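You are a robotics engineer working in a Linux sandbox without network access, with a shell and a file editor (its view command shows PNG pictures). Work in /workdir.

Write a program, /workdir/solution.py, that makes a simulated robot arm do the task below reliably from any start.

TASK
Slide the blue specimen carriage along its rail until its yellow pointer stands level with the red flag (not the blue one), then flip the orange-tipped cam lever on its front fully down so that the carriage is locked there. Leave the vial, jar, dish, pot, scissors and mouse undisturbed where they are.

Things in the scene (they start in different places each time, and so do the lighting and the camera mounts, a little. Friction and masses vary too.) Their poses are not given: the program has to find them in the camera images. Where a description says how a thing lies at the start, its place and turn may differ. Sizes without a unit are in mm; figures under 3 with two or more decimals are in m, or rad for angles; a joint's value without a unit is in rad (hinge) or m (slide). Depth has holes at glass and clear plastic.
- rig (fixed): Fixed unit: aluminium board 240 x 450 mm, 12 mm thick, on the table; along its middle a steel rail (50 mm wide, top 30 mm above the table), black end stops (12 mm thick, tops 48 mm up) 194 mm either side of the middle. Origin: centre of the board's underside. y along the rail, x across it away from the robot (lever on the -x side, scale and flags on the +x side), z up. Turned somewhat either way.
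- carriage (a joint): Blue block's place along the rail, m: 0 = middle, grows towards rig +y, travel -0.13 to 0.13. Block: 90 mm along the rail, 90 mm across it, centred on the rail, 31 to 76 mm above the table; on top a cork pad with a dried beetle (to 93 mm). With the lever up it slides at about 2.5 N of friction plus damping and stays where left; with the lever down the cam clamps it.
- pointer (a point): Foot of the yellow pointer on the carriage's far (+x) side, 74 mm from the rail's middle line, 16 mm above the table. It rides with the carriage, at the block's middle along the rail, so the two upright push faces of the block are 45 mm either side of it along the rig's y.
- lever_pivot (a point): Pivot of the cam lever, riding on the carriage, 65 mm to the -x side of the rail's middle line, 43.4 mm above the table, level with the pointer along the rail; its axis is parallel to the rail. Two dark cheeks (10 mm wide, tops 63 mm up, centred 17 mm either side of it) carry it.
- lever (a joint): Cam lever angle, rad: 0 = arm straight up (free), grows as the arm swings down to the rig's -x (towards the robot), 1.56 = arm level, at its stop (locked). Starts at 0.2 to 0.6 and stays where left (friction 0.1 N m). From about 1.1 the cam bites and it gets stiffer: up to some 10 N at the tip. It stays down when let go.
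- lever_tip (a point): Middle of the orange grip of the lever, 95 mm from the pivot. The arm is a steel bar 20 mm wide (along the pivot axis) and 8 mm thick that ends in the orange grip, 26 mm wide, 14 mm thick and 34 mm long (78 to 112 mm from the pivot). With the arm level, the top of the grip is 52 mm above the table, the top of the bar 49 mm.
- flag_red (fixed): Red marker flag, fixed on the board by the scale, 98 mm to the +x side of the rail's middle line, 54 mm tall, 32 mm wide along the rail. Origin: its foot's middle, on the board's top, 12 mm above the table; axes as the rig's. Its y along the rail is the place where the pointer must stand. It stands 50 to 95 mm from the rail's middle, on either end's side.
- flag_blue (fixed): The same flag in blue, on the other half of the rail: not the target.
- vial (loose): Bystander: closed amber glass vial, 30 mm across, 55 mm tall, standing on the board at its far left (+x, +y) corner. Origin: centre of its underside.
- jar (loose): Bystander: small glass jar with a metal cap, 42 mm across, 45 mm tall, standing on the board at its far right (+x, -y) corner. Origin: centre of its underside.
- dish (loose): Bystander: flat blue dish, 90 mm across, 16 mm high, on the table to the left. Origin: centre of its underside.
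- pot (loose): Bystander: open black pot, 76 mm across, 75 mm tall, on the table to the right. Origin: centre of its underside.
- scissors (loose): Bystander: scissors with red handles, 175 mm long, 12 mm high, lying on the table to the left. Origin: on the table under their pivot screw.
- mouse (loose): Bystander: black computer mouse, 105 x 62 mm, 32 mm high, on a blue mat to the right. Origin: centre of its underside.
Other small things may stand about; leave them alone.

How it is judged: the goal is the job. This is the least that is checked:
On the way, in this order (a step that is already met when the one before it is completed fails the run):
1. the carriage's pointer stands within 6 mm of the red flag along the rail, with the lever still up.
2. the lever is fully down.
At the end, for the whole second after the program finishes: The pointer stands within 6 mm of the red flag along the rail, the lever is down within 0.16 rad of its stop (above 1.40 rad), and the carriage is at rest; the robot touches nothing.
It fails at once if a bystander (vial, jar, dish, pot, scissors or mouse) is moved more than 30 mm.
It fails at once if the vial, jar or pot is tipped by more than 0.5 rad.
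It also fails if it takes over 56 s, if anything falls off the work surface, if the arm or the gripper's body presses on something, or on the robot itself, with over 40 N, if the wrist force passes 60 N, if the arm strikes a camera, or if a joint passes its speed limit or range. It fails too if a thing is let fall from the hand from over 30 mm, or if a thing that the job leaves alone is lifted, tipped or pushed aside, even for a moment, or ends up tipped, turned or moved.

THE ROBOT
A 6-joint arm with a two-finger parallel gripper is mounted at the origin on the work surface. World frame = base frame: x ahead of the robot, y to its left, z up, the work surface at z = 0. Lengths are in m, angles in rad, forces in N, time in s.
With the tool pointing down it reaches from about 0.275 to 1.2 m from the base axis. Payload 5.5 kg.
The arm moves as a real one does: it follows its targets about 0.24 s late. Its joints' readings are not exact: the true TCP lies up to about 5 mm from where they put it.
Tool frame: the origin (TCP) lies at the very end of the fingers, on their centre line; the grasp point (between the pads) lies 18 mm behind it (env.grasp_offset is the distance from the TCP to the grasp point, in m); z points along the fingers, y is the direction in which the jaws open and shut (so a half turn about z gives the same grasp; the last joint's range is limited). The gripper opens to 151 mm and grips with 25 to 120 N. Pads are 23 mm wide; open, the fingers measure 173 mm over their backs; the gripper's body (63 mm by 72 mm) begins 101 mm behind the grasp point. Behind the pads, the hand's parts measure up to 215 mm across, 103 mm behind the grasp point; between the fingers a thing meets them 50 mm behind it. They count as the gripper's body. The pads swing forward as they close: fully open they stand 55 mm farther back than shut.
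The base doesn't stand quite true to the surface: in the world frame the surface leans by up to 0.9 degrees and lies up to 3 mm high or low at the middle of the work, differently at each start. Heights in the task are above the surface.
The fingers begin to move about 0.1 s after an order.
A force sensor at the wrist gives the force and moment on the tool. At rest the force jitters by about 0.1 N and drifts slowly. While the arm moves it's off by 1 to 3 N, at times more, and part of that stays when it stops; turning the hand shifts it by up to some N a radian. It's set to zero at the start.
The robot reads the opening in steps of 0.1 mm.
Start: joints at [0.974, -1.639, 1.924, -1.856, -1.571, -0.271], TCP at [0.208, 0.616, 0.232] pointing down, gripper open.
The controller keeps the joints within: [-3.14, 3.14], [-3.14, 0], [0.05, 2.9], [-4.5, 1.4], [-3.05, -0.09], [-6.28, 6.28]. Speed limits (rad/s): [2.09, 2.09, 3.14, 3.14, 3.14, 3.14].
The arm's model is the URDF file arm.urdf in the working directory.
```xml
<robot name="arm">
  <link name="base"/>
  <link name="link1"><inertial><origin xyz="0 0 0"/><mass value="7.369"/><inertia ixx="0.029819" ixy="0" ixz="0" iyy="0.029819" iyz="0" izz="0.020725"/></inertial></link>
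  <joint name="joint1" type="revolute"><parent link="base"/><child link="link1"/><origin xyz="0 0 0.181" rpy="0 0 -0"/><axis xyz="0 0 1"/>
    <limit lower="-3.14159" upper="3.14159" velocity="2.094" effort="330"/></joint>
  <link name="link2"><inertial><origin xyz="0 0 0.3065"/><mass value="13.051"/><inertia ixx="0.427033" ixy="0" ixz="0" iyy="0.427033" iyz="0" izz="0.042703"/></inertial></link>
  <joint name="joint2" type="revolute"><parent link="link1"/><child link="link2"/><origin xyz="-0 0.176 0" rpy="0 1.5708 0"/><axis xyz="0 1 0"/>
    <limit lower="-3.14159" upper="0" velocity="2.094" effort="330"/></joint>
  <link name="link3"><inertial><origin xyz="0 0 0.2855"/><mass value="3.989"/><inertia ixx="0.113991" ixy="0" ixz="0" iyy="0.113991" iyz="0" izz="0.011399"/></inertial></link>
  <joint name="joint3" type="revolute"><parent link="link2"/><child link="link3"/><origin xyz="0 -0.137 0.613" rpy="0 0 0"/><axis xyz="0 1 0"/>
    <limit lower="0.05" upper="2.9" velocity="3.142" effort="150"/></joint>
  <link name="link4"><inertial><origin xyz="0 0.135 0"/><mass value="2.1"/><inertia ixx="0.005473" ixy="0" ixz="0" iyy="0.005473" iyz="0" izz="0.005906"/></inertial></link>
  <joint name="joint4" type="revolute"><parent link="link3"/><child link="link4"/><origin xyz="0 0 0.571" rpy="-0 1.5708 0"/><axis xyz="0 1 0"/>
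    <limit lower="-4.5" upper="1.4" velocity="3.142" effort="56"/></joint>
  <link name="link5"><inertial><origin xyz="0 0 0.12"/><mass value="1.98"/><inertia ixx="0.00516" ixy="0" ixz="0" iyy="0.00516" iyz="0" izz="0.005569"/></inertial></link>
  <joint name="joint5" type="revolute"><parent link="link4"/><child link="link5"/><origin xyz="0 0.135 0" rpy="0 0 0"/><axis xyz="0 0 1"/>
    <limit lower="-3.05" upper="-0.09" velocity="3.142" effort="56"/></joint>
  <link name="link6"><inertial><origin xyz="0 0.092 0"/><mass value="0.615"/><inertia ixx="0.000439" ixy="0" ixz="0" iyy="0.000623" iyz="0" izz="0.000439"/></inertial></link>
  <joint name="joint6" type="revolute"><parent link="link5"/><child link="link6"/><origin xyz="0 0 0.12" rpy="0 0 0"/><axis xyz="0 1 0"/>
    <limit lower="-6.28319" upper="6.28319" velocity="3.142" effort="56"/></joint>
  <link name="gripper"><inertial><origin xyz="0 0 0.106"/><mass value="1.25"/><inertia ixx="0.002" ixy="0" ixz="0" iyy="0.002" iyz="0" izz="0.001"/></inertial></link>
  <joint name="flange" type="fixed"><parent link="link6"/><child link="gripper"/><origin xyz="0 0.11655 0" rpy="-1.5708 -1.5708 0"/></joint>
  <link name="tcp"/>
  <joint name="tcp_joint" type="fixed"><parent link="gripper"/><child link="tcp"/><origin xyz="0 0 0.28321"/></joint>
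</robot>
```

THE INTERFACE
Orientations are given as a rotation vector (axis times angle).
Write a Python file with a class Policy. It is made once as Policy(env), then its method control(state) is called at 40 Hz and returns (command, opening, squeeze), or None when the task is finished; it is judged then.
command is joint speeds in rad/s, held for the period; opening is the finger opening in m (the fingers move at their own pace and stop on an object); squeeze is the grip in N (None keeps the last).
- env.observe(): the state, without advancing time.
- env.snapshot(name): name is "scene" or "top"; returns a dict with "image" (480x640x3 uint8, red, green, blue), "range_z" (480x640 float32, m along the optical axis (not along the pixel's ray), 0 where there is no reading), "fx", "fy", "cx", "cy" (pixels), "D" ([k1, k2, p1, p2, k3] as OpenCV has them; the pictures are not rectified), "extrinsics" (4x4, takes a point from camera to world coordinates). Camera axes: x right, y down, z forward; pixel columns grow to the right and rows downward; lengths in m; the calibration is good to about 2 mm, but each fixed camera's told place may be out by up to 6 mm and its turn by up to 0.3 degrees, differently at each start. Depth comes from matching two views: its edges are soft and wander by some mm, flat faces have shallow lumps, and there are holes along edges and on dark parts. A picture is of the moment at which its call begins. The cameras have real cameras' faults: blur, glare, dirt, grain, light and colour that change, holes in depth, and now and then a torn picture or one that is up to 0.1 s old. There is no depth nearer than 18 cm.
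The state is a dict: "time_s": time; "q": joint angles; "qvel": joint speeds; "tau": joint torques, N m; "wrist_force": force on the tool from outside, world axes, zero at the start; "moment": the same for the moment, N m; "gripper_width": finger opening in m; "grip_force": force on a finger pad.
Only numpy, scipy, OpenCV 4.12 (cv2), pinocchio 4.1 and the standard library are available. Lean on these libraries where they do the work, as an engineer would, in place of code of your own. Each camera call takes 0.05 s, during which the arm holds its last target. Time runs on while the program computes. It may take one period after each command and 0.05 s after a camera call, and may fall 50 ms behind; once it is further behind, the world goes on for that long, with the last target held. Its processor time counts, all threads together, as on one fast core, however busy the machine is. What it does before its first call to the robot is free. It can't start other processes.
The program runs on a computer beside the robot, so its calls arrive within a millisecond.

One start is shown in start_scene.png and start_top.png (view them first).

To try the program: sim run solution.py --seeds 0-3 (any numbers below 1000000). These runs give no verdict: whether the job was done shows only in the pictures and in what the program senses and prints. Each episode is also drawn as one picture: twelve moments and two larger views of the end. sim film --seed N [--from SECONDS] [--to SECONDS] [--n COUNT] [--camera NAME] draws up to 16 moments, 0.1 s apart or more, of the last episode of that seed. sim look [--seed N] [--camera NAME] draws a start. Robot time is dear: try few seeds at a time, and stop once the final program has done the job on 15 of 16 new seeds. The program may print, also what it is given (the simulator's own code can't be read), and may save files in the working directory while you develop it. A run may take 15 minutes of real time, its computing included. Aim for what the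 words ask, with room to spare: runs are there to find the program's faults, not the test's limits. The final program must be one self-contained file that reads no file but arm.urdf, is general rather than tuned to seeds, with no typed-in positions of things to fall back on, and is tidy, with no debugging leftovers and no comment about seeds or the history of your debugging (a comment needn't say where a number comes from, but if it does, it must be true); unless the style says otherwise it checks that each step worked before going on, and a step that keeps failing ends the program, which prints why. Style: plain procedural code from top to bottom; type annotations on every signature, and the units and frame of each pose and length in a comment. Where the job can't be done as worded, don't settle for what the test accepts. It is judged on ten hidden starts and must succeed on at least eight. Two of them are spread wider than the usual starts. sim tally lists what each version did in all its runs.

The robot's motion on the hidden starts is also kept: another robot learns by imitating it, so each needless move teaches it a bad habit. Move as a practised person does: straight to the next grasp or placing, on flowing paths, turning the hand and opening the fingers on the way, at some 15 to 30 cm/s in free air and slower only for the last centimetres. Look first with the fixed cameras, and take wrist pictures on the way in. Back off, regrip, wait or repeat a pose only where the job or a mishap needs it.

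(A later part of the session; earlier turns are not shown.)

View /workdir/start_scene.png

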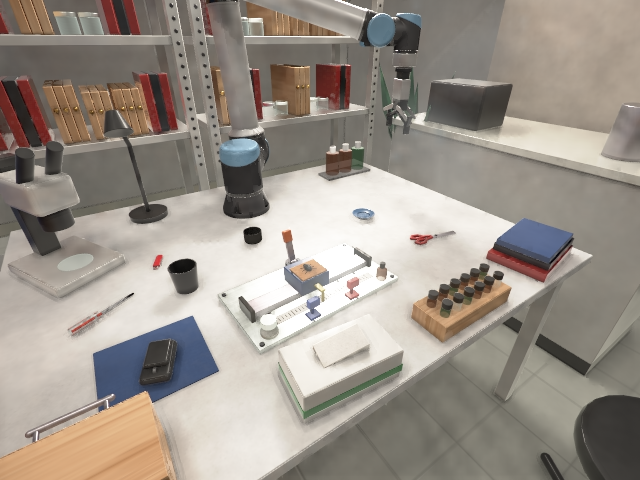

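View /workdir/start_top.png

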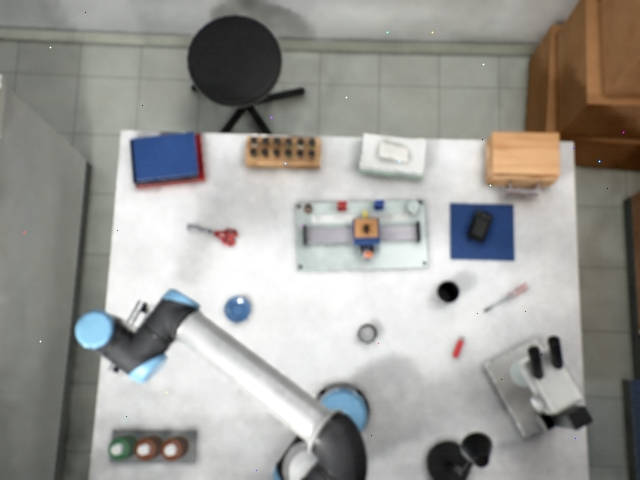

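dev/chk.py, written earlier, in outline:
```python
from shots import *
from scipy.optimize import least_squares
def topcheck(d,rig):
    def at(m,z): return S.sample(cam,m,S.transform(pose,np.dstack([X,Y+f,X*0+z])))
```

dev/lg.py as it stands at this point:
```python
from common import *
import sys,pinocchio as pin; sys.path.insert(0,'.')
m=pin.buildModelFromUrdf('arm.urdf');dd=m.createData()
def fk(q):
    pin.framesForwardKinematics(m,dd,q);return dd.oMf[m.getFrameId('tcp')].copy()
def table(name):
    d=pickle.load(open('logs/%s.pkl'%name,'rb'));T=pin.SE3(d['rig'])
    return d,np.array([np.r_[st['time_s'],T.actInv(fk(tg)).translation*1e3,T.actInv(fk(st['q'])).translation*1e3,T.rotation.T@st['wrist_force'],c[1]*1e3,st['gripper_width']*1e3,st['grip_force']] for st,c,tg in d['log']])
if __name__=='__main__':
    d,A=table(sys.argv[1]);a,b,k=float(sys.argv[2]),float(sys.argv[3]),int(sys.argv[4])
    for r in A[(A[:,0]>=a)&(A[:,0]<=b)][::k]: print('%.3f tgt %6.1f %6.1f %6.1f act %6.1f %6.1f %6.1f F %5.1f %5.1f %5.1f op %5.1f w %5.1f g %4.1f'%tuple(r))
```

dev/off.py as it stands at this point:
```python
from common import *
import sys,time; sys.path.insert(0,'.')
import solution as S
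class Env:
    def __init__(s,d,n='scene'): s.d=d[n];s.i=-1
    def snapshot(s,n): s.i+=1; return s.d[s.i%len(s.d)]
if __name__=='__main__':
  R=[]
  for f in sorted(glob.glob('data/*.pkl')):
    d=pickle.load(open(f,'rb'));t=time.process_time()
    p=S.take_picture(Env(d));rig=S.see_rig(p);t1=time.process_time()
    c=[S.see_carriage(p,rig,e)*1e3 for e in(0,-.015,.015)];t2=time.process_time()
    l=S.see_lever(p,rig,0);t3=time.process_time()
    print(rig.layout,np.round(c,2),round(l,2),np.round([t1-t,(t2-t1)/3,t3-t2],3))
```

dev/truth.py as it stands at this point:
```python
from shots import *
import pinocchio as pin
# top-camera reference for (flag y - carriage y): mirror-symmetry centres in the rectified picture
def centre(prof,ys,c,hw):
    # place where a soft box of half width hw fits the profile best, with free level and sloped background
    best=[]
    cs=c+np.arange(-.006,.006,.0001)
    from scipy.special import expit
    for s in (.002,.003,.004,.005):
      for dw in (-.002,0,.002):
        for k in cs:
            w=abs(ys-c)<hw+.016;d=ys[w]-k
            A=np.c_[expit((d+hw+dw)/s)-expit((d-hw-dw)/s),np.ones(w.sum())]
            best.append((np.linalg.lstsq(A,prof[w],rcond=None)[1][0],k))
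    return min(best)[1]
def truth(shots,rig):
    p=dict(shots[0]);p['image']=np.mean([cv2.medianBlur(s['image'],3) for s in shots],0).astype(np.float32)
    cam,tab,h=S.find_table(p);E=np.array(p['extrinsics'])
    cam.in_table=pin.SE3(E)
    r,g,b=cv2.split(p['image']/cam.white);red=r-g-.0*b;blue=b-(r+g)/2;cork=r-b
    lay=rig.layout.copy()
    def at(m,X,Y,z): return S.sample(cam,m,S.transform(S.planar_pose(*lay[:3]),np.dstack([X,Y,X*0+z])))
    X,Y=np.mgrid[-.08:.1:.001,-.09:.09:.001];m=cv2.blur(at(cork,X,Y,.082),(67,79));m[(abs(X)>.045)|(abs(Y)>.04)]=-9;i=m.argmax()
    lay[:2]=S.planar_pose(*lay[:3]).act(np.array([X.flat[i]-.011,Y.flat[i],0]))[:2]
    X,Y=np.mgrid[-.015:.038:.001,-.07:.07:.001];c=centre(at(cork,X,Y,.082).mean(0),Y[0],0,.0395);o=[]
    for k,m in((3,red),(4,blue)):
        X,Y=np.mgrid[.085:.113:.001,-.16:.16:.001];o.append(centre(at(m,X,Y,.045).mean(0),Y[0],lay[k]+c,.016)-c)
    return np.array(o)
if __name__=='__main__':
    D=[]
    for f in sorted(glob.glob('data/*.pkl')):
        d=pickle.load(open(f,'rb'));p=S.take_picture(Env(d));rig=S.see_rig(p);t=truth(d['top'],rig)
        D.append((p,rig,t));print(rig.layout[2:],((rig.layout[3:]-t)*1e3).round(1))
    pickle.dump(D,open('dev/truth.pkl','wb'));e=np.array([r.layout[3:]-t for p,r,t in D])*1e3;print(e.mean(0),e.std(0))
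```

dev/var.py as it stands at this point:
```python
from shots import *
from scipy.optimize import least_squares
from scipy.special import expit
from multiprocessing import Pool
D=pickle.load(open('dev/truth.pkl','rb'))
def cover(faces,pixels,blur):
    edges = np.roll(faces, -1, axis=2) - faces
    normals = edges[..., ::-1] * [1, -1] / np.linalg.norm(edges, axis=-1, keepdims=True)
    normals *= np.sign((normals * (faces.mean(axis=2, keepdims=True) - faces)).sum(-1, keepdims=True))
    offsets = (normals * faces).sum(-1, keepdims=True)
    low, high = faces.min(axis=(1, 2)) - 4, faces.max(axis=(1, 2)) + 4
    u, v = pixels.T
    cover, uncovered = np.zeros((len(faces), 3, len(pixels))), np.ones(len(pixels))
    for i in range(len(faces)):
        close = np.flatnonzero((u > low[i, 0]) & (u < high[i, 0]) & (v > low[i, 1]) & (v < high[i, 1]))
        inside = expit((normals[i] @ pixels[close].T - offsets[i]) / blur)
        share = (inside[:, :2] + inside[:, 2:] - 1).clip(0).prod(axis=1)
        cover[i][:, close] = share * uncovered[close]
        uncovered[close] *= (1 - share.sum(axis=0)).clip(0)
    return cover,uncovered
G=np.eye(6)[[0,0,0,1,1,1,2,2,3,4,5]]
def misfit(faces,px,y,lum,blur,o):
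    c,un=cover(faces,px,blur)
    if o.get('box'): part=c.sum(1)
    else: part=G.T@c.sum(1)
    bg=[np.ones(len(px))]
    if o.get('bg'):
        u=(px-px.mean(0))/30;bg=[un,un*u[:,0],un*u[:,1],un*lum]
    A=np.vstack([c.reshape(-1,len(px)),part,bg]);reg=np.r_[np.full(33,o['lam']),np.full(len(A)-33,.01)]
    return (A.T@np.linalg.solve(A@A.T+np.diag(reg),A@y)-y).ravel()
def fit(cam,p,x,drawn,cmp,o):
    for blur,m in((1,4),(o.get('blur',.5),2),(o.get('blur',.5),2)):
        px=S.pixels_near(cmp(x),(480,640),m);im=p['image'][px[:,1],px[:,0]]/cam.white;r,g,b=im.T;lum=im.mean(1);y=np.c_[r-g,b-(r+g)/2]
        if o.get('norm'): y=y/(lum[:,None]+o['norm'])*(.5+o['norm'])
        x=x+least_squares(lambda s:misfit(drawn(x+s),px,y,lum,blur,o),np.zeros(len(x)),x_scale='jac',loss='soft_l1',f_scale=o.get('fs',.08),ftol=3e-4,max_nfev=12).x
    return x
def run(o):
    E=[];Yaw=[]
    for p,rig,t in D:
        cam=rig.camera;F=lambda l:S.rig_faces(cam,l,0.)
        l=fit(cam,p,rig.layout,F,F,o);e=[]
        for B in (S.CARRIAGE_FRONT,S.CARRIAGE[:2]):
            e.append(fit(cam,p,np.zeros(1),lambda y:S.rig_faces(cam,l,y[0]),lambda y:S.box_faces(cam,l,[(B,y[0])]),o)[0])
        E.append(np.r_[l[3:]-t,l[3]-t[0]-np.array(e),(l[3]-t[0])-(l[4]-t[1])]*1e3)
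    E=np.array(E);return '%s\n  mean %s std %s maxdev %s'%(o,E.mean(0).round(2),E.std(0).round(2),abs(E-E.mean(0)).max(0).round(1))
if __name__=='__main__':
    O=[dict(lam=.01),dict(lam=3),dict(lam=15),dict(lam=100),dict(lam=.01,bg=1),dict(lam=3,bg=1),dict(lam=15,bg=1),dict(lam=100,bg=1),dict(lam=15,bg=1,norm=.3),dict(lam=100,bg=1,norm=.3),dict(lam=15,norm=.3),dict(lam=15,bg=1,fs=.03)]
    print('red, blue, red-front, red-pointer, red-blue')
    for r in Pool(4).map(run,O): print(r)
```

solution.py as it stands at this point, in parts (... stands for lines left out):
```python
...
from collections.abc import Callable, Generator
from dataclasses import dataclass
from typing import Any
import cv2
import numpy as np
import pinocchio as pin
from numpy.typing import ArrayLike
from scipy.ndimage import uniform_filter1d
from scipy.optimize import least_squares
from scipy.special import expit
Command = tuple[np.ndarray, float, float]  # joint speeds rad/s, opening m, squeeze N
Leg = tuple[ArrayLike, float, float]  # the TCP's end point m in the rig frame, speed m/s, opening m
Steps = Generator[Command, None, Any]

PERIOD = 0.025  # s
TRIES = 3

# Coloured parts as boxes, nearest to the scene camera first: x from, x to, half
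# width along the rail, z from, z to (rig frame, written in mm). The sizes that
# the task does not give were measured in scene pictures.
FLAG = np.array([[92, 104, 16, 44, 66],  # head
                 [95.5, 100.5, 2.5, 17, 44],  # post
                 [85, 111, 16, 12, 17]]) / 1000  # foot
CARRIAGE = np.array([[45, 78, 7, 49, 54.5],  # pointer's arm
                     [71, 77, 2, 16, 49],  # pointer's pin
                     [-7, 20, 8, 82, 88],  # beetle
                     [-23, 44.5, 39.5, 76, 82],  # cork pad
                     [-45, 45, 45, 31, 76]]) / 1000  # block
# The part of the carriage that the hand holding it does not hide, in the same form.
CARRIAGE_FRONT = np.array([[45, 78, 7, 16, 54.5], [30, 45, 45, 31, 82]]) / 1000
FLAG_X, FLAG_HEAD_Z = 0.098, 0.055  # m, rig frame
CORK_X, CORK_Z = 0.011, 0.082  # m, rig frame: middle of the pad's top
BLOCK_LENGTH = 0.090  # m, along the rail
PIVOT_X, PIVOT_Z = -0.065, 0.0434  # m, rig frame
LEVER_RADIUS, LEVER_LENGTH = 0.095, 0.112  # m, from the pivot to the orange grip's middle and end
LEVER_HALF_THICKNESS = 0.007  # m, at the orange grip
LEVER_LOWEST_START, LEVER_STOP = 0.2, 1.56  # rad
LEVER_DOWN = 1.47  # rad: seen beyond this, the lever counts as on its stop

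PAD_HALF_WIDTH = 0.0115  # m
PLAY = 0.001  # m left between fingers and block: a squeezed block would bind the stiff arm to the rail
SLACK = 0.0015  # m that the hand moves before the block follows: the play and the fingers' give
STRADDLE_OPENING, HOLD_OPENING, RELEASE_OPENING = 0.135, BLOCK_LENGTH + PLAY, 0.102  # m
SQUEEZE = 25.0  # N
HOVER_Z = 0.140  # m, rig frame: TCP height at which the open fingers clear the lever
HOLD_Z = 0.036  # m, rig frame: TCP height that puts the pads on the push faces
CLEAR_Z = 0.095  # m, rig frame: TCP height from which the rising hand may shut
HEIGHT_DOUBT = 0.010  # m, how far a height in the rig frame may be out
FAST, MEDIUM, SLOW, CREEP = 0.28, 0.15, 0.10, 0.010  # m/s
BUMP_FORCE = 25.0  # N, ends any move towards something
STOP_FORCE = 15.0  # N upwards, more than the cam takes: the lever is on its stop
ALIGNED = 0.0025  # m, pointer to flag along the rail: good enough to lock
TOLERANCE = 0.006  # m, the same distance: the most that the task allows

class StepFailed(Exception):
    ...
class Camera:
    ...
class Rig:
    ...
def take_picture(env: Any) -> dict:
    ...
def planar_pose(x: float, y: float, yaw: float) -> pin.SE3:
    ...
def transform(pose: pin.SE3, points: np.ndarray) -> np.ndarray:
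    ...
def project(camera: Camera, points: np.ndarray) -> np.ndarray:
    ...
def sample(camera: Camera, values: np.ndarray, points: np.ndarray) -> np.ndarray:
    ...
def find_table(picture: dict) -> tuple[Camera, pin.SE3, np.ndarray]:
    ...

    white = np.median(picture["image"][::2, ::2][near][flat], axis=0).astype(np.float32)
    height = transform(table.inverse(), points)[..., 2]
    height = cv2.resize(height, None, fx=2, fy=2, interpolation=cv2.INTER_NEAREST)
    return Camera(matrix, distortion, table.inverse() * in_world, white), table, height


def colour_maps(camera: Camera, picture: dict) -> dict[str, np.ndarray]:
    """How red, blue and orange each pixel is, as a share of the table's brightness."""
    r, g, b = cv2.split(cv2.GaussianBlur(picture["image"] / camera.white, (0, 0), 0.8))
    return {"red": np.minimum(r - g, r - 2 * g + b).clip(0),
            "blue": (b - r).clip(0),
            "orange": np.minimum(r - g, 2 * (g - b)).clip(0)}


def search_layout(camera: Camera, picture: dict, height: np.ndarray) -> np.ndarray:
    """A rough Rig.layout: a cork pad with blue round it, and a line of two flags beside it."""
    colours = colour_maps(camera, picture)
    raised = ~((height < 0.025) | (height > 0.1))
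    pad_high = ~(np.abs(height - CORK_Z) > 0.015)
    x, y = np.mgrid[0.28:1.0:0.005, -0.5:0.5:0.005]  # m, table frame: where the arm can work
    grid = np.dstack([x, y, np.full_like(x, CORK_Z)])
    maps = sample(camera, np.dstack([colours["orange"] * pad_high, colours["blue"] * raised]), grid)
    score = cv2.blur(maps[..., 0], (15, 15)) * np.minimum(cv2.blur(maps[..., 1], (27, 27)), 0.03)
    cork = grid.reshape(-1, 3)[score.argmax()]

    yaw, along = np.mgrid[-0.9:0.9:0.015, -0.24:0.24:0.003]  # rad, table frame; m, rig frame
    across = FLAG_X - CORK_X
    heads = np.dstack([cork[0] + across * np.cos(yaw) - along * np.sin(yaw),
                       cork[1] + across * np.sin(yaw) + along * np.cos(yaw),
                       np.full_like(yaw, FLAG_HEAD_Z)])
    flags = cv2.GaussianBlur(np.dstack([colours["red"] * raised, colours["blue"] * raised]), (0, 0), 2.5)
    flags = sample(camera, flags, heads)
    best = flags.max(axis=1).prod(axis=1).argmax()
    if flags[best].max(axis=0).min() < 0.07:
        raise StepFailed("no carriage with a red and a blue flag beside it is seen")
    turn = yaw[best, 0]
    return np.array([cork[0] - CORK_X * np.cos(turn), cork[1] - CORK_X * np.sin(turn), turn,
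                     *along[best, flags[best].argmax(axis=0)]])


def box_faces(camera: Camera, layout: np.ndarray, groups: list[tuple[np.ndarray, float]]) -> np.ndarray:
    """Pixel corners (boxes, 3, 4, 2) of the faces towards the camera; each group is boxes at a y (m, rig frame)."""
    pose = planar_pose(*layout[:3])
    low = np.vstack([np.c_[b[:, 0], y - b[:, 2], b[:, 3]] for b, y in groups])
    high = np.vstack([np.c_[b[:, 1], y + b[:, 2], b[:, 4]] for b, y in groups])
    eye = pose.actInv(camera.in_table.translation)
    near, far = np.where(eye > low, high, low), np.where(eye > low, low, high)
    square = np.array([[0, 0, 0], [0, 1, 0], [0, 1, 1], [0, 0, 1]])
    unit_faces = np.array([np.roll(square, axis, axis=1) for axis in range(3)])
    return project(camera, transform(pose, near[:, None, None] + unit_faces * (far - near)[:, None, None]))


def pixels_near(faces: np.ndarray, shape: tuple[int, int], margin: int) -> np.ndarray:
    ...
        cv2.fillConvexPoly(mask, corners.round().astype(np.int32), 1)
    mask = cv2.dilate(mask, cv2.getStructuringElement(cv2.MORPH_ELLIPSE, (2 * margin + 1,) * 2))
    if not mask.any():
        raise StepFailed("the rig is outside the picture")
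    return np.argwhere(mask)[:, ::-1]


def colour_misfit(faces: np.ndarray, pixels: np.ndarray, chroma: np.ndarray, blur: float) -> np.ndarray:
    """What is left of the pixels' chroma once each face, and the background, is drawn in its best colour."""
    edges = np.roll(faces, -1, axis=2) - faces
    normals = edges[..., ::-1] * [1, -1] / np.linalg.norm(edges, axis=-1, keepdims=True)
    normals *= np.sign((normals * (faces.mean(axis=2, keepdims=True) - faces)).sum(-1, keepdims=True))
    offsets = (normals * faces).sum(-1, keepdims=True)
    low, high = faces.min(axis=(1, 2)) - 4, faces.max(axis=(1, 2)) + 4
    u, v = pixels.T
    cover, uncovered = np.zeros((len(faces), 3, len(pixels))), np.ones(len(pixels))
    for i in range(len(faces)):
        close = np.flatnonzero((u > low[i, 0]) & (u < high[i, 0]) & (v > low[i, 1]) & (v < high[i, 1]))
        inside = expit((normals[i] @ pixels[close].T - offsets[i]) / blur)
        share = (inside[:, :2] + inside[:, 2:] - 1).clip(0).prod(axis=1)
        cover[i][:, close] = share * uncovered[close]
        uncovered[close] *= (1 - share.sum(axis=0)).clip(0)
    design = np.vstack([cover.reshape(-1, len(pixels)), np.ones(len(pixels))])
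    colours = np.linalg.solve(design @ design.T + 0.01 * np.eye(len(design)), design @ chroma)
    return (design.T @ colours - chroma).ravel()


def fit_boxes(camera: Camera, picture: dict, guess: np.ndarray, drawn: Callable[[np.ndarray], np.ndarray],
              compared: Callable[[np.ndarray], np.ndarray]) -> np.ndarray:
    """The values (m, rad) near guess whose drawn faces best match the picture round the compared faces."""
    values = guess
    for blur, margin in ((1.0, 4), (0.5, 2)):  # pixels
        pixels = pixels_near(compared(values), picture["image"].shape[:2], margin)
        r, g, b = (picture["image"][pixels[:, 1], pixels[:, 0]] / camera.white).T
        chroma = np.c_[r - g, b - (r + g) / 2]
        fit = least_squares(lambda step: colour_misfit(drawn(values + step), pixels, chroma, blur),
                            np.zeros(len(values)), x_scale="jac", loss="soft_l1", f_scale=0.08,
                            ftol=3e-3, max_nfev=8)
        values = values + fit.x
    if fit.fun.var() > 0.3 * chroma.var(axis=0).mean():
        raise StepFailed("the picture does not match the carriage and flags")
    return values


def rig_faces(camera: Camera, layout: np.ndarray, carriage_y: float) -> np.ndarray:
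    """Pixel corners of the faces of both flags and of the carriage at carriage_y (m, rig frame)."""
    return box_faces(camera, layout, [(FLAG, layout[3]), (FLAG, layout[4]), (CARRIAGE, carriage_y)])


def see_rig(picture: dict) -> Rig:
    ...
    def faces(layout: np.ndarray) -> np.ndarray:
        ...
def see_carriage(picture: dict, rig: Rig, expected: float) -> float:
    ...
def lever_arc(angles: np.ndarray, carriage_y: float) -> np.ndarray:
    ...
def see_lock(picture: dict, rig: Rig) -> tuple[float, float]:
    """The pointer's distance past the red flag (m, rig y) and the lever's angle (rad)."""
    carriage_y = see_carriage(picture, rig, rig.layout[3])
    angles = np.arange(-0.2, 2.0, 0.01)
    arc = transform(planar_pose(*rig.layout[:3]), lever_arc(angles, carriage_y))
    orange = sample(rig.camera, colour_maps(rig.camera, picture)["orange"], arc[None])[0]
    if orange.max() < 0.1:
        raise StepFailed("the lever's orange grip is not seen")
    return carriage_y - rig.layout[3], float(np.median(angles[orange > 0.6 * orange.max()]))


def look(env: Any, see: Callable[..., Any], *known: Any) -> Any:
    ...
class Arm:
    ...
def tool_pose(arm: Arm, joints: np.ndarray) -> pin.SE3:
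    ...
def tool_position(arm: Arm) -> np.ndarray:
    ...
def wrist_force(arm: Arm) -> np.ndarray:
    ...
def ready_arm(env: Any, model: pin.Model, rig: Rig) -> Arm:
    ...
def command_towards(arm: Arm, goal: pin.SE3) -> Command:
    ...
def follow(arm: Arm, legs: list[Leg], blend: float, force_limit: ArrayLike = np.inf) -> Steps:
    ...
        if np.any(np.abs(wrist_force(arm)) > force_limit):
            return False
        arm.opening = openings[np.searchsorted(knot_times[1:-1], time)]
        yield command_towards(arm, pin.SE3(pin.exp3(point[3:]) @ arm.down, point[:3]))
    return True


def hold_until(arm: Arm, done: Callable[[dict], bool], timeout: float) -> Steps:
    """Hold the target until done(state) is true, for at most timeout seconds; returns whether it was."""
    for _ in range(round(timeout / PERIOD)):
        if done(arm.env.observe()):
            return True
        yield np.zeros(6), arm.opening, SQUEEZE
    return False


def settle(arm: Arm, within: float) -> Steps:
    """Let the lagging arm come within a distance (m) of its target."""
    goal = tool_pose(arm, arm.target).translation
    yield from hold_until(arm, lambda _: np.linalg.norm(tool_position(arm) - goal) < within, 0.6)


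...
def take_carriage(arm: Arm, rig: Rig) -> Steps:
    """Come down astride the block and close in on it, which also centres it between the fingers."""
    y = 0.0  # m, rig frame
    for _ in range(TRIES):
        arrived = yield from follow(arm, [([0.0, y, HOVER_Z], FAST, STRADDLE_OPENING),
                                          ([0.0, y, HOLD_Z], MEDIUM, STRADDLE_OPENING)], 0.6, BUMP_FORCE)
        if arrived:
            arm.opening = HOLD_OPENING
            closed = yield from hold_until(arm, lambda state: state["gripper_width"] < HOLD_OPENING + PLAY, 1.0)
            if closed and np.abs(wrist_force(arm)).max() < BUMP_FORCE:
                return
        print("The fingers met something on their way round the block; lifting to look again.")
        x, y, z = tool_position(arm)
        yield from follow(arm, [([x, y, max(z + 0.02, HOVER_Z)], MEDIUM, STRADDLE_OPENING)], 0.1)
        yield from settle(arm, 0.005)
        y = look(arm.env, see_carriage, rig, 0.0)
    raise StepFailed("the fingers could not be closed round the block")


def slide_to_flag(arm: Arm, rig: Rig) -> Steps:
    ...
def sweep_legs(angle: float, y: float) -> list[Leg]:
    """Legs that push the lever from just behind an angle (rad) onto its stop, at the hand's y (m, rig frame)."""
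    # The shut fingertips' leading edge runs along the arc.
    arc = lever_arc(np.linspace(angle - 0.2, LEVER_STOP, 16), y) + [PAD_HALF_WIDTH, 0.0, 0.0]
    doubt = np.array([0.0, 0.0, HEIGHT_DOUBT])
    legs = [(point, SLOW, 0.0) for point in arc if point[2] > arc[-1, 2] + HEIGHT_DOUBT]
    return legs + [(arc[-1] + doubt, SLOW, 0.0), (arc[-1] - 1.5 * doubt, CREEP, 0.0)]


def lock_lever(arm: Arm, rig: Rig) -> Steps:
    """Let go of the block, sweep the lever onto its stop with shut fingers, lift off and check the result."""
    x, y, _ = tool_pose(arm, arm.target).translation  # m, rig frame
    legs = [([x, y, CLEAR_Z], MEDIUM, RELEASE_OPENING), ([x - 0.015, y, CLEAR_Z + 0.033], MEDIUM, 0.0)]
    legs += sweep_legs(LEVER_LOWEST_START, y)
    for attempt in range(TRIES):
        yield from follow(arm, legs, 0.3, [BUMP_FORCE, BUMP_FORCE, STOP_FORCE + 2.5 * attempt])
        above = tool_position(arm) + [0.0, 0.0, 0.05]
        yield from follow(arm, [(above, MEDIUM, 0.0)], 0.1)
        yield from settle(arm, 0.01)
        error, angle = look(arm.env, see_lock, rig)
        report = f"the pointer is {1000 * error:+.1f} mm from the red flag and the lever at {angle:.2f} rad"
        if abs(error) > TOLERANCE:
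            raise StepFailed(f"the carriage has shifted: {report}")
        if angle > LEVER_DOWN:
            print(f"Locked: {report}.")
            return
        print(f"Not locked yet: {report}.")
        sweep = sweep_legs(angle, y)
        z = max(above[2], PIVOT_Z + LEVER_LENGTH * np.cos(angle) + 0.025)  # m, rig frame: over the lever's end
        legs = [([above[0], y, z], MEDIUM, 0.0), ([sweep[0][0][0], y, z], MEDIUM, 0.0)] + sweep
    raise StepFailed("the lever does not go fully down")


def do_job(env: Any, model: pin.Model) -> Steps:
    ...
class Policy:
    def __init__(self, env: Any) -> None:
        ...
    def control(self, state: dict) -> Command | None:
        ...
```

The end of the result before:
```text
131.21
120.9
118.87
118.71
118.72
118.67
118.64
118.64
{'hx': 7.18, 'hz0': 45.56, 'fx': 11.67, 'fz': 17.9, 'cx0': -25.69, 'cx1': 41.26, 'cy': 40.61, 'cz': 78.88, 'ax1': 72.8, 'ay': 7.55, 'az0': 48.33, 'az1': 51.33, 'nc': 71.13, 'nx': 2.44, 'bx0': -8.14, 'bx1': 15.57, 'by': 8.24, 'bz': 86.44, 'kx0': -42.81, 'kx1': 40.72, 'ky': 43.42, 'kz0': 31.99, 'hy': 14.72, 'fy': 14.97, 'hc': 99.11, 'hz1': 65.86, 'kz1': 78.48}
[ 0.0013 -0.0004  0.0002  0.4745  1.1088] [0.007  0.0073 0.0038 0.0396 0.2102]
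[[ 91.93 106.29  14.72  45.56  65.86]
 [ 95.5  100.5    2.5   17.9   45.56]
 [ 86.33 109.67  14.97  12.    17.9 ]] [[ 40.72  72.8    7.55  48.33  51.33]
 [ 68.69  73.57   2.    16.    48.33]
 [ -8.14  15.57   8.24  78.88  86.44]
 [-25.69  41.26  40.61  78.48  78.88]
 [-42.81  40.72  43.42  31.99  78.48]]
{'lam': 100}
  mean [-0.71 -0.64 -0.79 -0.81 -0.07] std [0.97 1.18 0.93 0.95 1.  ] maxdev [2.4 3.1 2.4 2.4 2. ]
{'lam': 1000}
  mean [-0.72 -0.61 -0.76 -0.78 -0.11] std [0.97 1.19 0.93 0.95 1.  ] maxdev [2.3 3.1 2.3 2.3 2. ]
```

```bash
cd /workdir; python3 - <<'E'
s=open('solution.py').read()
def rep(a,b):
    global s
    assert s.count(a)==1,a
    s=s.replace(a,b)
a=s.index('# Coloured parts');b=s.index('BLOCK_LENGTH =')
s=s[:a]+'''# Coloured parts as boxes, each in front of those after it: x from, x to, half width
# along the rail, z from, z to (rig frame, written in mm). The sizes are those of the
# coloured patches, fitted to pictures from both cameras.
FLAG = np.array([[92, 105, 15, 44.5, 66],  # head
                 [96, 100, 2, 17.5, 44.5],  # post
                 [86, 110, 15, 12, 17.5]]) / 1000  # foot
CARRIAGE = np.array([[40, 73, 7, 47, 53],  # pointer's arm
                     [70, 74, 2, 16, 47],  # pointer's pin
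                     [-9, 16, 8, 79, 86],  # beetle
                     [-25.5, 40, 40, 76, 79],  # cork pad
                     [-44, 40, 43.5, 31, 76]]) / 1000  # block
# The part of the carriage that the hand holding it does not hide, in the same form.
CARRIAGE_FRONT = np.array([[40, 74, 7, 16, 53], [27, 40, 43.5, 31, 79]]) / 1000
FLAG_X, FLAG_HEAD_Z = 0.098, 0.055  # m, rig frame
CORK_X, CORK_Z = 0.007, 0.079  # m, rig frame: middle of the pad's top
'''+s[b:]
rep("once each face, and the background,","once each box, and the background,")
rep("cover, uncovered = np.zeros((len(faces), 3, len(pixels))), np.ones(len(pixels))","cover, uncovered = np.zeros((len(faces), len(pixels))), np.ones(len(pixels))")
rep('''        share = (inside[:, :2] + inside[:, 2:] - 1).clip(0).prod(axis=1)
        cover[i][:, close] = share * uncovered[close]
        uncovered[close] *= (1 - share.sum(axis=0)).clip(0)
    design = np.vstack([cover.reshape(-1, len(pixels)), np.ones(len(pixels))])
''','''        share = (inside[:, :2] + inside[:, 2:] - 1).clip(0).prod(axis=1).sum(axis=0).clip(0, 1)
        cover[i, close] = share * uncovered[close]
        uncovered[close] *= 1 - share
    design = np.vstack([cover, uncovered])
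''')
open('solution.py','w').write(s)
E
cat > dev/ev.py <<'E'
from chk import *
from lg import table
ratio=[];_ls=S.least_squares;_cm=S.colour_misfit;last={}
def cm(f,p,c,b):
    r=_cm(f,p,c,b);last['r']=r.var()/c.var(0).mean();return r
S.colour_misfit=cm
D=pickle.load(open('dev/truth.pkl','rb'));E=[]
for p,_,t in D:
    rig=S.see_rig(p);r0=last['r'];c=S.see_carriage(p,rig,0);r1=last['r'];cv=[]
    for e in(-.025,-.018,.018,.025):
        try: cv.append(abs(S.see_carriage(p,rig,e)-c)*1e3)
        except S.StepFailed: cv.append(-1)
    E.append(np.r_[(rig.layout[3:]-t)*1e3,(rig.layout[3]-c-t[0])*1e3,r0,r1,cv,S.see_lock.__wrapped__ if 0 else 0])
E=np.array(E);print(E.mean(0),E.std(0),E.min(0),E.max(0),sep='\n')
for n in sorted(glob.glob('logs/*')):
    n=n[5:-4];d,pics,rig=load(n);_,A=table(n);ts=[t for t,s in d['shots']][::3]
    if len(pics)<4: continue
    at=lambda t:A[np.argmin(abs(A[:,0]-t))];y=[];rr=[]
    for t,p in zip(ts[1:],pics[1:]): y.append(S.see_carriage(p,rig,at(t)[5]/1e3)*1e3);rr.append(last['r'])
    e,a=S.see_lock(pics[-1],rig);f=rig.layout[3]
    print(n,'flag %6.1f short %4.1f held-vs-free %4.1f end %4.1f top %4.1f lever %.2f ratio %.2f'%(f*1e3,np.sign(f)*(at(ts[2])[5]-(y[1]-y[0])),y[-2]-y[-1],e*1e3,topcheck(d,rig)[0],a,max(rr)))
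E
export OMP_NUM_THREADS=1 OPENBLAS_NUM_THREADS=1; python3 dev/ev.py
```

```text
[-0.4747 -0.3385 -0.2925  0.0612  0.0626  0.02    0.0082  0.0082  0.0081  0.    ]
[0.957  1.2828 0.9264 0.0195 0.0202 0.0584 0.0096 0.0069 0.0064 0.    ]
[-2.978  -4.1913 -2.8223  0.0311  0.0332  0.0001  0.      0.0003  0.0001  0.    ]
[1.2267 1.9964 1.4816 0.1216 0.1181 0.2958 0.0382 0.0232 0.0231 0.    ]
149021416167 flag  -64.6 short  0.8 held-vs-free -0.2 end  0.1 top -0.4 lever 1.56 ratio 0.14
389478273652 flag  -94.1 short  1.3 held-vs-free  0.8 end  4.6 top  5.0 lever 1.62 ratio 0.07
393285133586 flag  -98.0 short  1.2 held-vs-free  0.1 end  3.0 top  1.5 lever 1.54 ratio 0.05
406810705988 flag  -67.8 short  1.2 held-vs-free  0.0 end  2.3 top  2.3 lever 1.56 ratio 0.06
635148099739 flag   72.9 short  1.2 held-vs-free -0.5 end -0.0 top -0.1 lever 1.57 ratio 0.09
636659170153 flag  -59.7 short  0.8 held-vs-free  0.4 end  2.0 top  1.1 lever 1.55 ratio 0.05
638609755646 flag   84.9 short  1.3 held-vs-free -0.3 end  1.0 top  3.7 lever 1.57 ratio 0.11
639598290409 flag  -76.3 short -0.2 held-vs-free  0.3 end  0.0 top  0.2 lever 1.55 ratio 0.07
674423785560 flag   60.4 short  1.1 held-vs-free -0.5 end  2.7 top  1.7 lever 1.59 ratio 0.07
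679871759878 flag   76.7 short -0.1 held-vs-free  0.6 end -2.2 top -2.9 lever 1.59 ratio 0.10
```

```bash
cd /workdir; python3 - <<'E'
s=open('solution.py').read()
def rep(a,b):
    global s
    assert s.count(a)==1,a
    s=s.replace(a,b)
a=s.index('    flags = sample(camera, flags, heads)');b=s.index('def box_faces')
s=s[:a]+'''    red, blue = cv2.split(sample(camera, flags, heads))
    red_y = along[0, red.argmax(axis=1)]  # m, rig frame, for each yaw
    blue *= np.abs(along - red_y[:, None]) > FLAG_GAP
    best = (red.max(axis=1) * blue.max(axis=1)).argmax()
    if min(red[best].max(), blue[best].max()) < 0.06:
        raise StepFailed("no carriage with a red and a blue flag beside it is seen")
    turn = yaw[best, 0]
    return np.array([cork[0] - CORK_X * np.cos(turn), cork[1] - CORK_X * np.sin(turn), turn,
                     red_y[best], along[0, blue[best].argmax()]])


'''+s[b:]
rep("CORK_X, CORK_Z =","FLAG_GAP = 0.08  # m along the rail: the two flags stand farther apart than this\nCORK_X, CORK_Z =")
rep("> 0.3 * chroma","> 0.4 * chroma")
rep("SLACK = 0.0015","SLACK = 0.0012")
rep("HEIGHT_DOUBT = 0.010","HEIGHT_DOUBT = 0.012")
rep("arc[-1] - 1.5 * doubt","arc[-1] - doubt")
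rep("LEVER_LOWEST_START, LEVER_STOP = 0.2, 1.56  # rad","LEVER_MOST_UPRIGHT, LEVER_STOP = 0.2, 1.56  # rad: the least angle at the start, and the stop")
rep("sweep_legs(LEVER_LOWEST_START, y)","sweep_legs(LEVER_MOST_UPRIGHT, y)")
rep('''    y = 0.0  # m, rig frame
    for _ in range(TRIES):
''','''    def closed() -> bool:
        return arm.env.observe()["gripper_width"] < HOLD_OPENING + PLAY

    def landed() -> bool:
        return wrist_force(arm)[2] > BUMP_FORCE

    y = 0.0  # m, rig frame
    for _ in range(TRIES):
''')
rep('''            closed = yield from hold_until(arm, lambda state: state["gripper_width"] < HOLD_OPENING + PLAY, 1.0)
            if closed and np.abs(wrist_force(arm)).max() < BUMP_FORCE:
''','''            yield from hold_until(arm, lambda: closed() or landed(), 1.0)
            if closed() and not landed():
''')
a=s.index('def hold_until');b=s.index('def settle')
s=s[:a]+'''def hold_until(arm: Arm, done: Callable[[], bool], timeout: float) -> Steps:
    """Hold the target until done() is true, for at most timeout seconds."""
    for _ in range(round(timeout / PERIOD)):
        if done():
            return
        yield np.zeros(6), arm.opening, SQUEEZE


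'''+s[b:]
rep("lambda _: np.linalg","lambda: np.linalg")
rep('''        sweep = sweep_legs(angle, y)
        z = max(above[2], PIVOT_Z + LEVER_LENGTH * np.cos(angle) + 0.025)  # m, rig frame: over the lever's end
        legs = [([above[0], y, z], MEDIUM, 0.0), ([sweep[0][0][0], y, z], MEDIUM, 0.0)] + sweep
''','''        legs = sweep_legs(angle, y)
        behind = legs[0][0]  # m, rig frame
        z = max(above[2], PIVOT_Z + LEVER_LENGTH * np.cos(angle) + 0.025)  # m, rig frame: over the lever's end
        legs = [([above[0], y, z], MEDIUM, 0.0), ([behind[0], y, z], MEDIUM, 0.0)] + legs
''')
open('solution.py','w').write(s)
E
cat > dev/stress.py <<'E'
from off import *
from multiprocessing import Pool
D=pickle.load(open('dev/truth.pkl','rb'))
def go(i):
    p,_,_=D[i];ref=S.see_rig(p);rng=np.random.default_rng(i);out=[]
    at=lambda x,y,z:S.project(ref.camera,S.transform(S.planar_pose(*ref.layout[:3]),np.array([[x,y,z]])))[0]
    v,u=np.indices((480,640));blob=lambda c,s:np.exp(-((u-c[0])**2+(v-c[1])**2)/2/s**2)[...,None]
    red,blue,cork=at(.098,ref.layout[3],.04),at(.098,ref.layout[4],.04),at(0,0,.08);im=p['image'].astype(np.float32)
    def holes():
        z=p['range_z'].copy()
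        for c in(red,blue,cork): z[blob(c,12)[...,0]>.5]=0
        return z
    T={'dim':im*.35+rng.normal(0,4,im.shape),'over':im*1.45,'fog':im*.55+100,'warm':im*[1.15,1,.7]+[15,0,0],'cold':im*[.75,1,1.2]+[0,0,15],
       'blur':cv2.GaussianBlur(im,(0,0),1.5),'grain':im+rng.normal(0,12,im.shape),
       'glareR':im+(255-im)*.55*blob(red+8,25),'glareB':im+(255-im)*.55*blob(blue+8,25),'glareC':im+(255-im)*.55*blob(cork+8,25),'dirtR':im*(1-.55*blob(red+5,18)),'holes':im}
    for k,a in T.items():
        q=dict(p,image=a.clip(0,255).astype(np.uint8))
        if k=='holes': q['range_z']=holes()
        try:
            r=S.see_rig(q);out.append((k,abs(r.layout[3]-S.see_carriage(q,r,0)-ref.layout[3]+S.see_carriage(p,ref,0))*1e3+np.hypot(*(r.layout-ref.layout)[:2]).round(1)*1e3))
        except S.StepFailed as e: out.append((k,np.nan));print(i,k,e)
    return out
if __name__=='__main__':
    R=Pool(4).map(go,range(len(D)))
    for j,(k,_) in enumerate(R[0]):
        e=np.array([r[j][1] for r in R]);print('%-7s rejected %d  mean %.2f max %.2f'%(k,np.isnan(e).sum(),np.nanmean(e),np.nanmax(e)),np.flatnonzero(e>3))
E
export OMP_NUM_THREADS=1 OPENBLAS_NUM_THREADS=1; python3 dev/stress.py
```

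```text
2 dim the picture does not match the carriage and flags
2 grain the picture does not match the carriage and flags
2 glareC the picture does not match the carriage and flags
9 grain the picture does not match the carriage and flags
9 glareC no carriage with a red and a blue flag beside it is seen
16 dim the picture does not match the carriage and flags
16 grain the picture does not match the carriage and flags
17 glareC no carriage with a red and a blue flag beside it is seen
6 dim the picture does not match the carriage and flags
6 grain the picture does not match the carriage and flags
6 glareC no carriage with a red and a blue flag beside it is seen
7 dim the picture does not match the carriage and flags
7 grain the picture does not match the carriage and flags
12 grain the picture does not match the carriage and flags
12 glareC no carriage with a red and a blue flag beside it is seen
13 glareC no carriage with a red and a blue flag beside it is seen
20 dim the picture does not match the carriage and flags
20 grain the picture does not match the carriage and flags
20 glareC no carriage with a red and a blue flag beside it is seen
21 dim the picture does not match the carriage and flags
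21 grain the picture does not match the carriage and flags
21 glareC no carriage with a red and a blue flag beside it is seen
0 glareC no carriage with a red and a blue flag beside it is seen
1 dim the picture does not match the carriage and flags
1 grain the picture does not match the carriage and flags
1 glareC no carriage with a red and a blue flag beside it is seen
15 dim the picture does not match the carriage and flags
15 glareC no carriage with a red and a blue flag beside it is seen
22 glareC no carriage with a red and a blue flag beside it is seen
23 glareC no carriage with a red and a blue flag beside it is seen
4 dim the picture does not match the carriage and flags
4 grain the picture does not match the carriage and flags
4 glareC no carriage with a red and a blue flag beside it is seen
5 glareC the picture does not match the carriage and flags
10 dim the picture does not match the carriage and flags
10 warm the picture does not match the carriage and flags
10 grain the picture does not match the carriage and flags
11 glareC no carriage with a red and a blue flag beside it is seen
18 dim the picture does not match the carriage and flags
18 grain the picture does not match the carriage and flags
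18 glareC no carriage with a red and a blue flag beside it is seen
dim     rejected 11  mean 0.29 max 0.98 []
over    rejected 0  mean 0.12 max 0.61 []
fog     rejected 0  mean 0.08 max 0.55 []
warm    rejected 1  mean 0.56 max 5.62 [2]
cold    rejected 0  mean 0.07 max 0.26 []
blur    rejected 0  mean 0.32 max 0.92 []
grain   rejected 12  mean 0.16 max 0.36 []
glareR  rejected 0  mean 0.19 max 0.47 []
glareB  rejected 0  mean 0.22 max 0.67 []
glareC  rejected 17  mean 6.53 max 42.75 [10]
dirtR   rejected 0  mean 0.15 max 0.33 []
holes   rejected 0  mean 0.01 max 0.10 []
```

```bash
cd /workdir; python3 - <<'E'
s=open('solution.py').read()
def rep(a,b):
    global s
    assert s.count(a)==1,a
    s=s.replace(a,b)
a=s.index('def colour_maps');b=s.index('def box_faces')
s=s[:a]+'''def colour_planes(camera: Camera, picture: dict) -> list[np.ndarray]:
    """The picture's red, green and blue, smoothed against grain, as shares of the table's."""
    return cv2.split(cv2.GaussianBlur(picture["image"] / camera.white, (0, 0), 0.8))


def pad_candidates(camera: Camera, warmth: np.ndarray, height: np.ndarray) -> list[tuple[float, np.ndarray]]:
    """Scores and points (m, table frame) of the patches most like the cork pad: high, and warmer than round about."""
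    x, y = np.mgrid[0.28:1.0:0.005, -0.5:0.5:0.005]  # m, table frame: where the arm can work
    grid = np.dstack([x, y, np.full_like(x, CORK_Z)])
    pad_high = ~(np.abs(height - CORK_Z) > 0.015)
    maps = sample(camera, np.dstack([warmth, pad_high]), grid)
    score = (cv2.blur(maps, (13, 13)) - cv2.blur(maps, (27, 27))).clip(0).prod(axis=2)
    candidates = []
    for _ in range(3):
        peak = np.unravel_index(score.argmax(), score.shape)
        candidates.append((score[peak], grid[peak]))
        score[np.hypot(x - x[peak], y - y[peak]) < BLOCK_LENGTH] = 0
    return candidates


def search_layout(camera: Camera, picture: dict, height: np.ndarray) -> np.ndarray:
    """A rough Rig.layout: the cork pad that has a red and a blue flag in line beside it."""
    r, g, b = colour_planes(camera, picture)
    raised = ~((height < 0.025) | (height > 0.1))
    flags = np.dstack([np.minimum(r - g, r - 2 * g + b) * raised, (b - r) * raised]).clip(0)
    flags = cv2.GaussianBlur(flags, (0, 0), 2.5)
    yaw, along = np.mgrid[-0.8:0.8:0.02, -0.24:0.24:0.004]  # rad, table frame; m, rig frame
    across = FLAG_X - CORK_X
    heads = np.dstack([across * np.cos(yaw) - along * np.sin(yaw), across * np.sin(yaw) + along * np.cos(yaw),
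                       np.full_like(yaw, FLAG_HEAD_Z - CORK_Z)])  # m from the pad, table axes
    layout, best_score = None, 0.0
    for pad_score, pad in pad_candidates(camera, r - b, height):
        red, blue = cv2.split(sample(camera, flags, pad + heads))
        red_y = along[0, red.argmax(axis=1)]  # m, rig frame, for each yaw
        blue *= np.abs(along - red_y[:, None]) > FLAG_GAP
        row = (red.max(axis=1) * blue.max(axis=1)).argmax()
        flag_score, turn = min(red[row].max(), blue[row].max()), yaw[row, 0]
        if flag_score > 0.06 and pad_score * flag_score > best_score:
            best_score = pad_score * flag_score
            layout = np.array([pad[0] - CORK_X * np.cos(turn), pad[1] - CORK_X * np.sin(turn), turn,
                               red_y[row], along[0, blue[row].argmax()]])
    if layout is None:
        raise StepFailed("no carriage with a red and a blue flag beside it is seen")
    return layout


'''+s[b:]
rep('''    orange = sample(rig.camera, colour_maps(rig.camera, picture)["orange"], arc[None])[0]
    if orange.max() < 0.1:
''','''    r, g, b = colour_planes(rig.camera, picture)
    orange = sample(rig.camera, r - g, arc[None])[0]
    orange -= np.median(orange)
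    if orange.max() < 0.06:
''')
rep('''    values = guess
    for blur, margin in ((1.0, 4), (0.5, 2)):  # pixels
        pixels = pixels_near(compared(values), picture["image"].shape[:2], margin)
        r, g, b = (picture["image"][pixels[:, 1], pixels[:, 0]] / camera.white).T
''','''    planes = colour_planes(camera, picture)
    values = guess
    for blur, margin in ((1.2, 4), (0.7, 3)):  # pixels
        pixels = pixels_near(compared(values), planes[0].shape, margin)
        r, g, b = (plane[pixels[:, 1], pixels[:, 0]] for plane in planes)
''')
open('solution.py','w').write(s)
E
export OMP_NUM_THREADS=1 OPENBLAS_NUM_THREADS=1; python3 dev/stress.py; python3 dev/ev.py; cat > dev/m2.py <<'E'
from off import *
D=pickle.load(open('dev/truth.pkl','rb'));_cm=S.colour_misfit;last={}
def cm(f,p,c,b):
    r=_cm(f,p,c,b);last['r']=r.var()/c.var(0).mean();return r
S.colour_misfit=cm;R=[];W=[]
for p,rig,_ in D:
    cam,tab,h=S.find_table(p);r,g,b=S.colour_planes(cam,p);c=S.pad_candidates(cam,r-b,h);t=time.process_time();l=S.see_rig(p).layout
    R.append([c[1][0]/c[0][0],np.hypot(*(c[0][1][:2]-l[:2])),time.process_time()-t,*abs(S.search_layout(cam,p,h)-l)])
    for e in(-.1,.1):
        try: y=S.see_carriage(p,rig,e);W.append((round(y,3),round(last['r'],2)))
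        except S.StepFailed: W.append('rej')
print(np.max(R,0),np.mean(R,0));print([w if w=='rej' else tuple(map(float,w)) for w in W])
E
python3 dev/m2.py
```

```text
10 warm the picture does not match the carriage and flags
dim     rejected 0  mean 0.36 max 0.83 []
over    rejected 0  mean 0.17 max 0.78 []
fog     rejected 0  mean 0.11 max 0.70 []
warm    rejected 1  mean 0.67 max 6.99 [2 7]
cold    rejected 0  mean 0.10 max 0.42 []
blur    rejected 0  mean 0.27 max 0.64 []
grain   rejected 0  mean 0.24 max 0.95 []
glareR  rejected 0  mean 0.23 max 0.53 []
glareB  rejected 0  mean 0.27 max 0.86 []
glareC  rejected 0  mean 0.72 max 1.17 []
dirtR   rejected 0  mean 0.16 max 0.40 []
holes   rejected 0  mean 0.03 max 0.46 []
[-0.5516 -0.4238 -0.3508  0.0551  0.0522  0.0383  0.0108  0.0097  0.0085  0.    ]
[0.961  1.2814 0.931  0.0226 0.017  0.132  0.0108 0.0137 0.0079 0.    ]
[-2.7611 -4.3122 -2.6444  0.0257  0.0265  0.      0.      0.0013  0.001   0.    ]
[1.2669 1.9189 1.461  0.1395 0.0966 0.6691 0.0334 0.0678 0.0298 0.    ]
149021416167 flag  -64.4 short  0.7 held-vs-free -0.1 end -0.2 top -0.6 lever 1.56 ratio 0.12
389478273652 flag  -94.3 short  1.5 held-vs-free  0.8 end  4.8 top  5.0 lever 1.62 ratio 0.06
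393285133586 flag  -97.9 short  1.2 held-vs-free  0.0 end  2.8 top  1.4 lever 1.55 ratio 0.05
406810705988 flag  -67.7 short  1.3 held-vs-free  0.0 end  2.2 top  2.3 lever 1.56 ratio 0.05
635148099739 flag   72.7 short  1.3 held-vs-free -0.5 end  0.0 top -0.2 lever 1.58 ratio 0.06
636659170153 flag  -59.7 short  0.8 held-vs-free  0.3 end  2.0 top  1.0 lever 1.55 ratio 0.05
638609755646 flag   84.8 short  1.4 held-vs-free -0.4 end  1.1 top  3.7 lever 1.58 ratio 0.08
639598290409 flag  -76.3 short -0.2 held-vs-free  0.3 end  0.1 top  0.1 lever 1.56 ratio 0.06
674423785560 flag   60.1 short  1.0 held-vs-free -0.5 end  3.2 top  1.7 lever 1.59 ratio 0.06
679871759878 flag   76.3 short -0.6 held-vs-free  0.5 end -1.6 top -2.8 lever 1.61 ratio 0.10
[0.7104 0.0145 0.3202 0.007  0.0064 0.0655 0.0084 0.007 ] [0.4194 0.0115 0.2214 0.0039 0.0029 0.0217 0.0032 0.0025]
[(-0.114, 0.15), 'rej', 'rej', 'rej', (-0.078, 0.29), 'rej', (-0.104, 0.39), (0.113, 0.23), 'rej', (0.099, 0.1), 'rej', (0.095, 0.13), 'rej', (0.116, 0.14), 'rej', (0.098, 0.14), 'rej', (0.086, 0.11), 'rej', (0.098, 0.08), 'rej', 'rej', 'rej', (0.099, 0.25), 'rej', (0.077, 0.26), 'rej', (0.076, 0.18), 'rej', 'rej', 'rej', (0.1, 0.06), 'rej', (0.092, 0.25), 'rej', (0.111, 0.1), 'rej', (0.091, 0.14), 'rej', (0.112, 0.06), 'rej', (0.11, 0.06), 'rej', 'rej', 'rej', (0.122, 0.18), 'rej', (0.104, 0.12)]
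```

```bash
cd /workdir; python3 - <<'E'
s=open('solution.py').read()
def rep(a,b):
    global s
    assert s.count(a)==1,a
    s=s.replace(a,b)
a=s.index('def colour_misfit');b=s.index('    edges = np.roll')
s=s[:a]+'''def box_cover(faces: np.ndarray, pixels: np.ndarray, blur: float) -> np.ndarray:
    """The share of each pixel (boxes, n) that shows each box, with edges blurred over blur pixels."""
'''+s[b:]
a=s.index('    design = np.vstack([cover, uncovered])');b=s.index('def rig_faces')
s=s[:a]+'''    return cover


def paint(cover: np.ndarray, rgb: np.ndarray) -> tuple[np.ndarray, np.ndarray]:
    """Each box's best hue (redness, blueness) for pixels of colours rgb (3, n), and the misfit that is left.

    The background's hue may vary with its brightness, as it does under glare and tinted light.
    """
    r, g, b = rgb
    hues = np.c_[r - g, b - (r + g) / 2]
    background = 1 - cover.sum(axis=0)
    design = np.vstack([cover, background, background * rgb.mean(axis=0)])
    best = np.linalg.solve(design @ design.T + 0.01 * np.eye(len(design)), design @ hues)
    return best[:len(cover)], (design.T @ best - hues).ravel()


def fit_boxes(camera: Camera, picture: dict, guess: np.ndarray, drawn: Callable[[np.ndarray], np.ndarray],
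              compared: Callable[[np.ndarray], np.ndarray]) -> np.ndarray:
    """The values (m, rad) near guess whose drawn rig_faces best match the picture round the compared faces."""
    planes = np.array(colour_planes(camera, picture))
    values = guess
    for blur, margin in ((1.2, 4), (0.7, 3)):  # pixels
        pixels = pixels_near(compared(values), planes.shape[1:], margin)
        rgb = planes[:, pixels[:, 1], pixels[:, 0]]
        fit = least_squares(lambda step: paint(box_cover(drawn(values + step), pixels, blur), rgb)[1],
                            np.zeros(len(values)), x_scale="jac", loss="soft_l1", f_scale=0.08,
                            ftol=3e-3, max_nfev=8)
        values = values + fit.x
    hues, _ = paint(box_cover(drawn(values), pixels, blur), rgb)
    pointer, _, _, cork, block = hues[-len(CARRIAGE):, 1]
    if block - max(pointer, cork) < 0.1:
        raise StepFailed("no blue block with a yellow pointer and a cork pad is seen where expected")
    return values


'''+s[b:]
open('solution.py','w').write(s)
for f in('dev/ev.py','dev/m2.py'):
    t=open(f).read()
    t=t.replace("S.colour_misfit","S.paint").replace("def cm(f,p,c,b):","def cm(c,rgb):").replace("r=_cm(f,p,c,b);last['r']=r.var()/c.var(0).mean()","r=_cm(c,rgb);h=r[0][-5:,1];last['r']=h[4]-max(h[0],h[3])").replace("max(rr)","min(rr)").replace("(-.1,.1)","(-.1,-.06,.06,.1)")
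    open(f,'w').write(t)
E
export OMP_NUM_THREADS=1 OPENBLAS_NUM_THREADS=1; python3 dev/stress.py; python3 dev/ev.py; python3 dev/m2.py
```

```text
10 warm no blue block with a yellow pointer and a cork pad is seen where expected
dim     rejected 0  mean 0.36 max 0.77 []
over    rejected 0  mean 0.19 max 0.97 []
fog     rejected 0  mean 0.05 max 0.28 []
warm    rejected 1  mean 0.26 max 2.09 []
cold    rejected 0  mean 0.11 max 0.48 []
blur    rejected 0  mean 0.23 max 0.58 []
grain   rejected 0  mean 0.23 max 1.02 []
glareR  rejected 0  mean 0.25 max 0.54 []
glareB  rejected 0  mean 0.26 max 0.85 []
glareC  rejected 0  mean 0.64 max 1.41 []
dirtR   rejected 0  mean 0.18 max 0.42 []
holes   rejected 0  mean 0.02 max 0.27 []
[-0.5766 -0.577  -0.3845  0.3987  0.3857  0.4086  0.0078  0.0077  0.0076  0.    ]
[1.0213 1.2777 0.9914 0.0745 0.0781 1.4138 0.0075 0.006  0.0062 0.    ]
[-2.9273 -3.852  -2.8972  0.2544  0.2477 -1.      0.0004  0.0001  0.0001  0.    ]
[1.2392 1.9373 1.4756 0.5902 0.5934 4.33   0.0354 0.0225 0.0231 0.    ]
149021416167 flag  -64.6 short  0.6 held-vs-free -0.1 end -0.2 top -0.5 lever 1.57 ratio 0.23
389478273652 flag  -94.3 short  1.5 held-vs-free  0.7 end  5.0 top  5.0 lever 1.62 ratio 0.27
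393285133586 flag  -97.9 short  1.2 held-vs-free  0.1 end  2.8 top  1.4 lever 1.55 ratio 0.48
406810705988 flag  -67.7 short  1.2 held-vs-free  0.0 end  2.2 top  2.3 lever 1.56 ratio 0.34
635148099739 flag   72.7 short  1.3 held-vs-free -0.5 end  0.1 top -0.1 lever 1.58 ratio 0.41
636659170153 flag  -59.6 short  0.8 held-vs-free  0.3 end  1.9 top  1.0 lever 1.55 ratio 0.43
638609755646 flag   84.8 short  1.4 held-vs-free -0.4 end  1.0 top  3.7 lever 1.58 ratio 0.21
639598290409 flag  -76.3 short -0.2 held-vs-free  0.3 end -0.0 top  0.1 lever 1.56 ratio 0.28
674423785560 flag   60.1 short  1.0 held-vs-free -0.5 end  3.2 top  1.7 lever 1.59 ratio 0.34
679871759878 flag   75.7 short -0.3 held-vs-free  0.5 end -1.1 top -2.5 lever 1.61 ratio 0.39
[0.7104 0.0144 0.3938 0.0069 0.0064 0.0654 0.0085 0.007 ] [0.4194 0.0114 0.2792 0.0039 0.0029 0.0213 0.0032 0.0025]
['rej', 'rej', (0.006, 0.49), (0.07, 0.11), 'rej', 'rej', 'rej', 'rej', 'rej', 'rej', (0.005, 0.3), 'rej', 'rej', 'rej', 'rej', 'rej', 'rej', 'rej', (0.009, 0.2), 'rej', 'rej', 'rej', 'rej', 'rej', 'rej', 'rej', (0.007, 0.42), 'rej', 'rej', 'rej', 'rej', 'rej', 'rej', 'rej', 'rej', 'rej', 'rej', 'rej', (0.015, 0.17), 'rej', 'rej', 'rej', 'rej', 'rej', 'rej', 'rej', (0.002, 0.44), 'rej', 'rej', 'rej', 'rej', 'rej', 'rej', 'rej', (0.001, 0.48), 'rej', 'rej', 'rej', (0.001, 0.37), 'rej', 'rej', 'rej', 'rej', 'rej', 'rej', 'rej', 'rej', 'rej', 'rej', 'rej', 'rej', 'rej', 'rej', 'rej', 'rej', 'rej', 'rej', 'rej', 'rej', 'rej', 'rej', 'rej', (0.015, 0.14), 'rej', 'rej', 'rej', (0.002, 0.36), 'rej', 'rej', 'rej', (0.002, 0.47), 'rej', 'rej', 'rej', 'rej', 'rej']
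```

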